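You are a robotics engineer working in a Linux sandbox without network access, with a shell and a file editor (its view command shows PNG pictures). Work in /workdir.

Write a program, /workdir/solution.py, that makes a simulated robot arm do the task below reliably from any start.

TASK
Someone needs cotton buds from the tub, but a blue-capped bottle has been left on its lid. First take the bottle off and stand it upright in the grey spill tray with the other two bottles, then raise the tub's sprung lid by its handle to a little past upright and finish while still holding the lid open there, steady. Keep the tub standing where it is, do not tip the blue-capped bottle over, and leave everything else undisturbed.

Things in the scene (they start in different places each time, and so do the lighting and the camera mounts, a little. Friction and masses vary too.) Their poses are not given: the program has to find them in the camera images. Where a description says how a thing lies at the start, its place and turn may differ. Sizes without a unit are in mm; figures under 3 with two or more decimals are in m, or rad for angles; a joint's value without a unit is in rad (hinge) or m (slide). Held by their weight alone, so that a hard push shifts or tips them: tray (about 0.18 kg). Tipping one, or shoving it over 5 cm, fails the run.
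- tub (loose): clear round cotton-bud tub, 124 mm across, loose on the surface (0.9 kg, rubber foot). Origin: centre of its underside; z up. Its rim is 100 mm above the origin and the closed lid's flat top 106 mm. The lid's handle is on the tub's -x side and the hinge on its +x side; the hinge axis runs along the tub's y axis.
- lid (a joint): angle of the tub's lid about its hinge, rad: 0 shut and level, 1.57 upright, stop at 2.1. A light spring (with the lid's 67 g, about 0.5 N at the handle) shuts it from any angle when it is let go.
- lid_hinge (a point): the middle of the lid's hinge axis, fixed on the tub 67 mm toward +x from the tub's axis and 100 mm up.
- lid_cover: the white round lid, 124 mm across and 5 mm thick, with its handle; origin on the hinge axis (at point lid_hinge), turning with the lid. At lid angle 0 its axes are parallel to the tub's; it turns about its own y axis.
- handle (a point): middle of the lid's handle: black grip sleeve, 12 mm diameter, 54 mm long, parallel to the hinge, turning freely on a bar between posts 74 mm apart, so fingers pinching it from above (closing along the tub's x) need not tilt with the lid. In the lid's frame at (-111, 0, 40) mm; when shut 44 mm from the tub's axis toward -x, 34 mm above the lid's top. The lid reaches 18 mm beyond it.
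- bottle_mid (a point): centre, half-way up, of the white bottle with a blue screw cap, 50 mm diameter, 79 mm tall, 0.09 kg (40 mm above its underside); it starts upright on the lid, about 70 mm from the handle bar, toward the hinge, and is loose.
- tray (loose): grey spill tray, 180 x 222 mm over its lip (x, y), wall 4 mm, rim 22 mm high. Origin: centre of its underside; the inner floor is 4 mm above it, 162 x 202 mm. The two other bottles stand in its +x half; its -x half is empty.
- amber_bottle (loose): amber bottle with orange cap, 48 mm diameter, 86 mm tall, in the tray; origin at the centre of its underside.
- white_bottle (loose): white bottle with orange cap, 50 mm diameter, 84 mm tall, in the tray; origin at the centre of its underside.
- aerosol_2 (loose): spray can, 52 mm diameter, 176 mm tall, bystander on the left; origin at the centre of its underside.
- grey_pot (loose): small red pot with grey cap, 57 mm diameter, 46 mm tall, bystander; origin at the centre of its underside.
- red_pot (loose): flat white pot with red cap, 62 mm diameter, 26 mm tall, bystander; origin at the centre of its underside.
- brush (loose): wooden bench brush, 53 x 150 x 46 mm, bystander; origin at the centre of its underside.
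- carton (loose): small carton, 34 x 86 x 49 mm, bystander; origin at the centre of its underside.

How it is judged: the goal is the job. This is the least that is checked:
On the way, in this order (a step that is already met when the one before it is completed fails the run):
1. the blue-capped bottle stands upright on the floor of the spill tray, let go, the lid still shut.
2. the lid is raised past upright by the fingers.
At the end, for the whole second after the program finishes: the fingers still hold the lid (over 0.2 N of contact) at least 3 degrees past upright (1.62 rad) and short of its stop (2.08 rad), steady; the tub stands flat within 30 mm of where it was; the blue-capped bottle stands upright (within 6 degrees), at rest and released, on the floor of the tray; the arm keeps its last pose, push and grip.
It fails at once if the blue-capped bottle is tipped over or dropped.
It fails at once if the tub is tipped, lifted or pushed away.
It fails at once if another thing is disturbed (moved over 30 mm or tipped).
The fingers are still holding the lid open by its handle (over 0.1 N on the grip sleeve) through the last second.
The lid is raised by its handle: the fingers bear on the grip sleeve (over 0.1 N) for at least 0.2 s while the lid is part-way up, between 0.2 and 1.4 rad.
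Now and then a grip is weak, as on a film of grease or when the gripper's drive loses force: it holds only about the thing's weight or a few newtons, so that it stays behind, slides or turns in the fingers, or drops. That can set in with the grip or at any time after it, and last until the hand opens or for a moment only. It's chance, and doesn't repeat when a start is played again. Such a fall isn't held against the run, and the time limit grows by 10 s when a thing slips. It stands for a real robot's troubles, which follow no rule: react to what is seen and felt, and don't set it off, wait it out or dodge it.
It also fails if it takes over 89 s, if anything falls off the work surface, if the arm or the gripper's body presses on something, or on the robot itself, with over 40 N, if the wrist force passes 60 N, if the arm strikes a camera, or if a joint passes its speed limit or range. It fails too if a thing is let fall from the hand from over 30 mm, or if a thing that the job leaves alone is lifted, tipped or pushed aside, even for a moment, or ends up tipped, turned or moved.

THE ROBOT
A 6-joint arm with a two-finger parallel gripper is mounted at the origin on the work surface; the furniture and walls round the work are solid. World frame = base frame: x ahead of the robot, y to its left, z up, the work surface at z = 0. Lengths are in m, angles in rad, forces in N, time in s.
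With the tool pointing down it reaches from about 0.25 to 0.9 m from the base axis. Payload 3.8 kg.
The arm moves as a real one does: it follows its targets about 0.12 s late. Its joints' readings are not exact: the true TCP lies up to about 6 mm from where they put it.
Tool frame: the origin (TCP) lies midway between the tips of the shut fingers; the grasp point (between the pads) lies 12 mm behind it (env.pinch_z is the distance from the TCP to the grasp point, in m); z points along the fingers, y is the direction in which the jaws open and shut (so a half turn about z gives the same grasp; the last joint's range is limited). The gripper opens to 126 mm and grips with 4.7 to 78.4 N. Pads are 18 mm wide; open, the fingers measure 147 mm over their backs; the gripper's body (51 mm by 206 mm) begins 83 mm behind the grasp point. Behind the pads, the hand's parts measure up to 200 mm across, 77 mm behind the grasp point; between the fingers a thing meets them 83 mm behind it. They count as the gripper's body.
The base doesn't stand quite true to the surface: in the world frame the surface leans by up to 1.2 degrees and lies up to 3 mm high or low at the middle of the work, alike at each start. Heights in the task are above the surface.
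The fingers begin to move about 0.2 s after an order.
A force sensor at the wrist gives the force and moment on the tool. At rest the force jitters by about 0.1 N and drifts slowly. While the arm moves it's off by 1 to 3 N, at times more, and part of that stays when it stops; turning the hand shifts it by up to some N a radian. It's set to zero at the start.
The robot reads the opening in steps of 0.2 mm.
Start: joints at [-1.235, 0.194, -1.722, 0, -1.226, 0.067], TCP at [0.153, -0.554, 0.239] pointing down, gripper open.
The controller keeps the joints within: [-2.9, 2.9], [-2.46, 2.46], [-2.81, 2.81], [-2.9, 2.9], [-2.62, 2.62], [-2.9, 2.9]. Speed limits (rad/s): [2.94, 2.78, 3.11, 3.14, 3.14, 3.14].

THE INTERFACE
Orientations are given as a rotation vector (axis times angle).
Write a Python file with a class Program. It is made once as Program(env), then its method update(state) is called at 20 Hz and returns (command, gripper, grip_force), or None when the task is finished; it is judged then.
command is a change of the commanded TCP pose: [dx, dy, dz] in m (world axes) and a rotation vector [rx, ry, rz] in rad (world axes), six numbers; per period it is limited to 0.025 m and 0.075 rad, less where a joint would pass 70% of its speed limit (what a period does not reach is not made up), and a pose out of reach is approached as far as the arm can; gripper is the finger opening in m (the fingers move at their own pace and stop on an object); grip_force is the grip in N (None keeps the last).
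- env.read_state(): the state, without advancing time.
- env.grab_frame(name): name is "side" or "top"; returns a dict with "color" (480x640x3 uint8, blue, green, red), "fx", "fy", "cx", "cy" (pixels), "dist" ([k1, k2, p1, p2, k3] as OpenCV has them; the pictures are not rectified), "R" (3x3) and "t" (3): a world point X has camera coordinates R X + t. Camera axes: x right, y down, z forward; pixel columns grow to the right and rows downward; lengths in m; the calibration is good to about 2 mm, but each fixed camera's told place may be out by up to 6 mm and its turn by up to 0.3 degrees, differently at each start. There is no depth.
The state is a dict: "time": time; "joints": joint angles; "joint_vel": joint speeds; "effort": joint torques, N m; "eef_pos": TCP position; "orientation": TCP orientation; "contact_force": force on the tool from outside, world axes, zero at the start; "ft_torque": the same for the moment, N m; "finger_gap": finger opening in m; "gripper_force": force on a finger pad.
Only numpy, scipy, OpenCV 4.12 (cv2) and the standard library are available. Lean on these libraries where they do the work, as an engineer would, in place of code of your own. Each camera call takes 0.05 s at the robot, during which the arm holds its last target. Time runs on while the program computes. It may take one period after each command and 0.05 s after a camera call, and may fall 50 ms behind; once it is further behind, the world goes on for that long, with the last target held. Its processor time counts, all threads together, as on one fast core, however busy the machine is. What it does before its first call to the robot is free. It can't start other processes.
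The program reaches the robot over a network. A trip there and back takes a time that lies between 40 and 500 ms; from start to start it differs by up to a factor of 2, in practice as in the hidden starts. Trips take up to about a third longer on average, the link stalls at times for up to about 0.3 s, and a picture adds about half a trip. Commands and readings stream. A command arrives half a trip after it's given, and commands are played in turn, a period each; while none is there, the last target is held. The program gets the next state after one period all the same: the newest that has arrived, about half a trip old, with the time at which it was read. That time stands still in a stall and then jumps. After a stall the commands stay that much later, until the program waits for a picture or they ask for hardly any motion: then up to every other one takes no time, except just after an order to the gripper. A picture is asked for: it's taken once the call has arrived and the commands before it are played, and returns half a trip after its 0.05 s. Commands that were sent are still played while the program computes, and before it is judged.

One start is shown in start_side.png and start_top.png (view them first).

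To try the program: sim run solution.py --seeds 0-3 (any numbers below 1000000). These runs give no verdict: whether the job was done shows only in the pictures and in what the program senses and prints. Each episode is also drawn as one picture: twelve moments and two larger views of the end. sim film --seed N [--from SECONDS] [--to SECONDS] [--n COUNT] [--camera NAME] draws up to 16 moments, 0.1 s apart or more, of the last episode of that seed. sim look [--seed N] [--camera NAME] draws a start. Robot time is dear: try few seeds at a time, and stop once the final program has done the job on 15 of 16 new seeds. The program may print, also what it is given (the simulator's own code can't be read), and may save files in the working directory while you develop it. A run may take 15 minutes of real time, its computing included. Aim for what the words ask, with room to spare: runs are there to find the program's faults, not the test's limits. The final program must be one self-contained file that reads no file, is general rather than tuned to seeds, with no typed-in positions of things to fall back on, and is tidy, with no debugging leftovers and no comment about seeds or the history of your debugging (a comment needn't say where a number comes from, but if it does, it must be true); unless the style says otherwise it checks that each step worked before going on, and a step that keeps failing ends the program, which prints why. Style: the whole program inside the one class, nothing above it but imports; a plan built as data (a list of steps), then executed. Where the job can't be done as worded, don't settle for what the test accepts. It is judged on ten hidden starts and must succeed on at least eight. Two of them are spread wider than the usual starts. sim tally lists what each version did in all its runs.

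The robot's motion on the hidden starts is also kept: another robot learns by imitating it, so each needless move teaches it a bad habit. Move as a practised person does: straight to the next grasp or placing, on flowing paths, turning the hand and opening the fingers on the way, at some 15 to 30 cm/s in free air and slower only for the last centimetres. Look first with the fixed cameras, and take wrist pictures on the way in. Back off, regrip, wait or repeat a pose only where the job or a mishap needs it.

View /workdir/start_side.png

View /workdir/start_top.png

```bash
cd /workdir; ls -la; sim --help; sim run --help; sim look --help; nproc; python3 -c "import cv2,scipy,numpy;print(cv2.__version__,scipy.__version__,numpy.__version__)"
```

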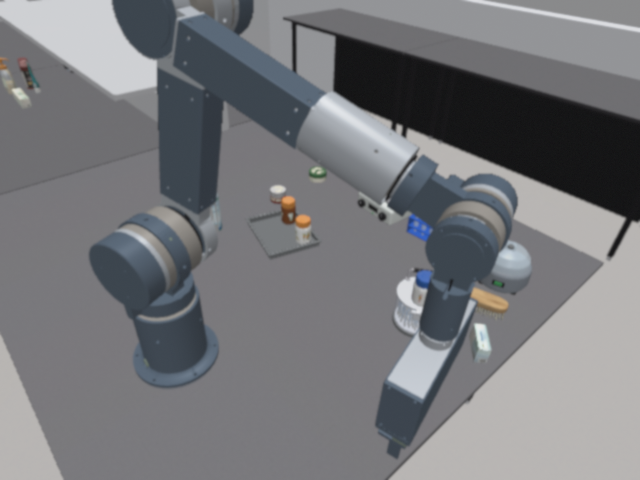

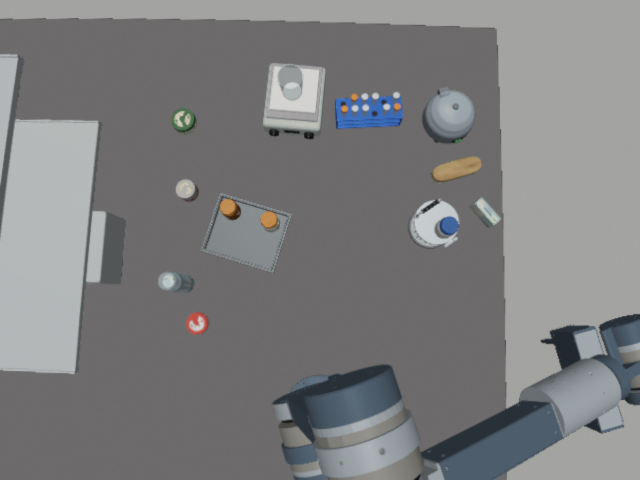

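```text
total 564
drwxr-xr-x  3 agent agent   4096 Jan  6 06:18 .
drwxr-xr-x 23 root  root    4096 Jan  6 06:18 ..
drwxr-xr-x  2 agent agent   4096 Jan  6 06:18 pics
-rw-r--r--  1 agent agent 289421 Jan  1  1970 start_side.png
-rw-r--r--  1 agent agent 272487 Jan  1  1970 start_top.png
usage: sim [-h] {run,look,film,tally} ...

positional arguments:
  {run,look,film,tally}

options:
  -h, --help            show this help message and exit
usage: sim run [-h] [--seeds SEEDS] [--film] program

positional arguments:
  program

options:
  -h, --help     show this help message and exit
  --seeds SEEDS
  --film
usage: sim look [-h] [--seed SEED] [--camera CAMERA]

options:
  -h, --help       show this help message and exit
  --seed SEED
  --camera CAMERA
4
4.12.0 1.16.1 2.3.5
```

```bash
cd /workdir; mkdir -p data; cat > probe.py <<'E'
import numpy as np, pickle, time, os
class Program:
    def __init__(s, env):
        s.env=env
        print([a for a in dir(env) if not a.startswith('_')], env.pinch_z)
    def update(s, st):
        d={n:s.env.grab_frame(n) for n in ('top','side')}
        d['top2']=s.env.grab_frame('top')
        d['st']=st
        print(st, s.env.read_state()['time'])
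        for n in ('top','side'): print({k:v for k,v in d[n].items() if k!='color'})
        pickle.dump(d,open('/workdir/data/p_%d.pkl'%time.time_ns(),'wb'))
        return None
E
sim run probe.py --seeds 0-3; ls data pics
```

```text
seed 0: ran (2.61 s)
  peaks (forces smoothed over 0.04 s; joint_speed as a share of its limit): {'wrist_N': 0.02, 'joint_speed': 0.0}
  printed:
    ['PlanningError', 'grab_frame', 'pinch_z', 'read_state'] 0.0115
    {'time': 0.0, 'joints': array([-1.23479911e+00,  1.94231667e-01, -1.72381247e+00,  7.74706632e-05,
           -1.22569221e+00,  6.71914943e-02]), 'joint_vel': array([ 2.54671407e-04, -2.58144900e-04, -2.40980692e-04, -7.84509526e-05,
           -1.52393910e-03,  8.82521222e-06]), 'effort': array([-1.89289053e-01, -3.50880775e+01,  2.32611686e+01, -9.23930114e-01,
           -6.70397208e-02,  1.55495770e-02]), 'eef_pos': array([ 0.15246003, -0.5536046 ,  0.23740527]), 'orientation': array([-2.49806318,  1.90301668,  0.0027454 ]), 'contact_force': array([0., 0., 0.]), 'ft_torque': array([-3.21823265e-05, -4.52815616e-04,  2.73912875e-04]), 'gripper_force': 0.0, 'finger_gap': 0.126076} 1.175
    {'fx': 484.5007699946914, 'fy': 484.5007699946914, 'cx': 325.4346163913739, 'cy': 236.41115282007146, 'dist': array([-0.0555538,  0.       ,  0.       ,  0.       ,  0.       ]), 'R': array([[ 0.00254324, -0.99993499,  0.01111531],
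           [-0.98701452, -0.00429532, -0.16057361],
           [ 0.16061092, -0.0105626 , -0.98696128]]), 't': array([0.02022753, 0.51051107, 1.34029756])}
    {'fx': 456.8395516861716, 'fy': 456.8395516861716, 'cx': 319.3275965332428, 'cy': 241.03932063405233, 'dist': array([0.00311436, 0.        , 0.        , 0.        , 0.        ]), 'R': array([[ 0.70641001, -0.70779052, -0.00418073],
           [-0.42668247, -0.42112264, -0.80037353],
           [ 0.5647362 ,  0.56717572, -0.59948705]]), 't': array([-0.34327243,  0.28835264,  1.10809679])}
seed 1: ran (2.56 s)
  peaks (forces smoothed over 0.04 s; joint_speed as a share of its limit): {'wrist_N': 0.02, 'joint_speed': 0.0}
  printed:
    ['PlanningError', 'grab_frame', 'pinch_z', 'read_state'] 0.0115
    {'time': 0.0, 'joints': array([-1.23479515e+00,  1.94235299e-01, -1.72381800e+00,  7.35249472e-05,
           -1.22569109e+00,  6.72019792e-02]), 'joint_vel': array([-1.53269554e-04,  2.94250272e-05, -1.53973918e-04,  1.42515102e-04,
           -3.88766741e-04,  5.23553023e-04]), 'effort': array([-1.80880560e-01, -3.51389236e+01,  2.32803597e+01, -9.18171733e-01,
           -2.41919124e-02,  3.61480849e-02]), 'eef_pos': array([ 0.15246012, -0.55360188,  0.23740071]), 'orientation': array([-2.49805718,  1.90302234,  0.00275916]), 'contact_force': array([0., 0., 0.]), 'ft_torque': array([0.00524839, 0.00349873, 0.00197765]), 'gripper_force': 0.0, 'finger_gap': 0.126076} 1.1417
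    {'fx': 484.5007699946914, 'fy': 484.5007699946914, 'cx': 325.4346163913739, 'cy': 236.41115282007146, 'dist': array([-0.0555538,  0.       ,  0.       ,  0.       ,  0.       ]), 'R': array([[-0.01928419, -0.99972951,  0.0130011 ],
           [-0.99048168,  0.01733004, -0.13654927],
           [ 0.13628702, -0.01551059, -0.99054796]]), 't': array([0.01319618, 0.47639701, 1.34804322])}
    {'fx': 456.8395516861716, 'fy': 456.8395516861716, 'cx': 319.3275965332428, 'cy': 241.03932063405233, 'dist': array([0.00311436, 0.        , 0.        , 0.        , 0.        ]), 'R': array([[ 0.71330425, -0.7008148 ,  0.0074603 ],
           [-0.4344799 , -0.45052515, -0.7799066 ],
           [ 0.54993114,  0.55306935, -0.62585145]]), 't': array([-0.35551063,  0.27406702,  1.11947056])}
seed 2: ran (2.57 s)
  peaks (forces smoothed over 0.04 s; joint_speed as a share of its limit): {'wrist_N': 0.02, 'joint_speed': 0.0}
  printed:
    ['PlanningError', 'grab_frame', 'pinch_z', 'read_state'] 0.0115
    {'time': 0.0, 'joints': array([-1.23478981e+00,  1.94235435e-01, -1.72381545e+00,  7.71010105e-05,
           -1.22569540e+00,  6.72051594e-02]), 'joint_vel': array([-0.00022683, -0.00033889,  0.00072491,  0.00037991, -0.00067461,
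           -0.00042494]), 'effort': array([-1.89149757e-01, -3.51731029e+01,  2.32596532e+01, -9.24703105e-01,
           -6.35213409e-02, -2.78913661e-02]), 'eef_pos': array([ 0.1524641 , -0.55360045,  0.23740169]), 'orientation': array([-2.49805502,  1.90301883,  0.00275874]), 'contact_force': array([0., 0., 0.]), 'ft_torque': array([-8.05687484e-05,  7.62476471e-04,  5.74978514e-04]), 'gripper_force': 0.0, 'finger_gap': 0.126076} 1.15
    {'fx': 484.5007699946914, 'fy': 484.5007699946914, 'cx': 325.4346163913739, 'cy': 236.41115282007146, 'dist': array([-0.0555538,  0.       ,  0.       ,  0.       ,  0.       ]), 'R': array([[-0.02913853, -0.99957418,  0.00155288],
           [-0.98722858,  0.02853515, -0.15673381],
           [ 0.15662275, -0.00610004, -0.98763966]]), 't': array([0.02434586, 0.4942345 , 1.36843027])}
    {'fx': 456.8395516861716, 'fy': 456.8395516861716, 'cx': 319.3275965332428, 'cy': 241.03932063405233, 'dist': array([0.00311436, 0.        , 0.        , 0.        , 0.        ]), 'R': array([[ 0.72217735, -0.69170694, -0.00117553],
           [-0.41148357, -0.42824256, -0.80454309],
           [ 0.55600462,  0.58150651, -0.59389312]]), 't': array([-0.34589487,  0.31491167,  1.11007334])}
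seed 3: ran (2.14 s)
  peaks (forces smoothed over 0.04 s; joint_speed as a share of its limit): {'wrist_N': 0.02, 'joint_speed': 0.0}
  printed:
    ['PlanningError', 'grab_frame', 'pinch_z', 'read_state'] 0.0115
    {'time': 0.0, 'joints': array([-1.23479365e+00,  1.94234722e-01, -1.72381941e+00,  7.66505313e-05,
           -1.22568575e+00,  6.71998905e-02]), 'joint_vel': array([-0.00032398,  0.00022018,  0.00041434,  0.00049734, -0.00114859,
           -0.00028641]), 'effort': array([-2.21603118e-01, -3.52305276e+01,  2.32509178e+01, -8.81201402e-01,
           -4.52238473e-02, -5.52099282e-03]), 'eef_pos': array([ 0.15246227, -0.55360236,  0.2374002 ]), 'orientation': array([-2.49805961,  1.90301922,  0.00275072]), 'contact_force': array([0., 0., 0.]), 'ft_torque': array([-0.00413177,  0.00064715,  0.00314975]), 'gripper_force': 0.0, 'finger_gap': 0.126076} 0.7667
    {'fx': 484.5007699946914, 'fy': 484.5007699946914, 'cx': 325.4346163913739, 'cy': 236.41115282007146, 'dist': array([-0.0555538,  0.       ,  0.       ,  0.       ,  0.       ]), 'R': array([[-0.01241348, -0.99991282,  0.00450008],
           [-0.98956097,  0.0116385 , -0.1436441 ],
           [ 0.1435792 , -0.00623622, -0.98961918]]), 't': array([0.01529424, 0.49094076, 1.36780222])}
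    {'fx': 456.8395516861716, 'fy': 456.8395516861716, 'cx': 319.3275965332428, 'cy': 241.03932063405233, 'dist': array([0.00311436, 0.        , 0.        , 0.        , 0.        ]), 'R': array([[ 0.73306966, -0.67888911,  0.04145426],
           [-0.38605971, -0.46550048, -0.79640894],
           [ 0.55997034,  0.56781941, -0.60333601]]), 't': array([-0.357257  ,  0.27271425,  1.12150538])}
4 run
data:
p_1799216356537789496.pkl
p_1799216356609295869.pkl
p_1799216356852302833.pkl
p_1799216357427579709.pkl

pics:
```

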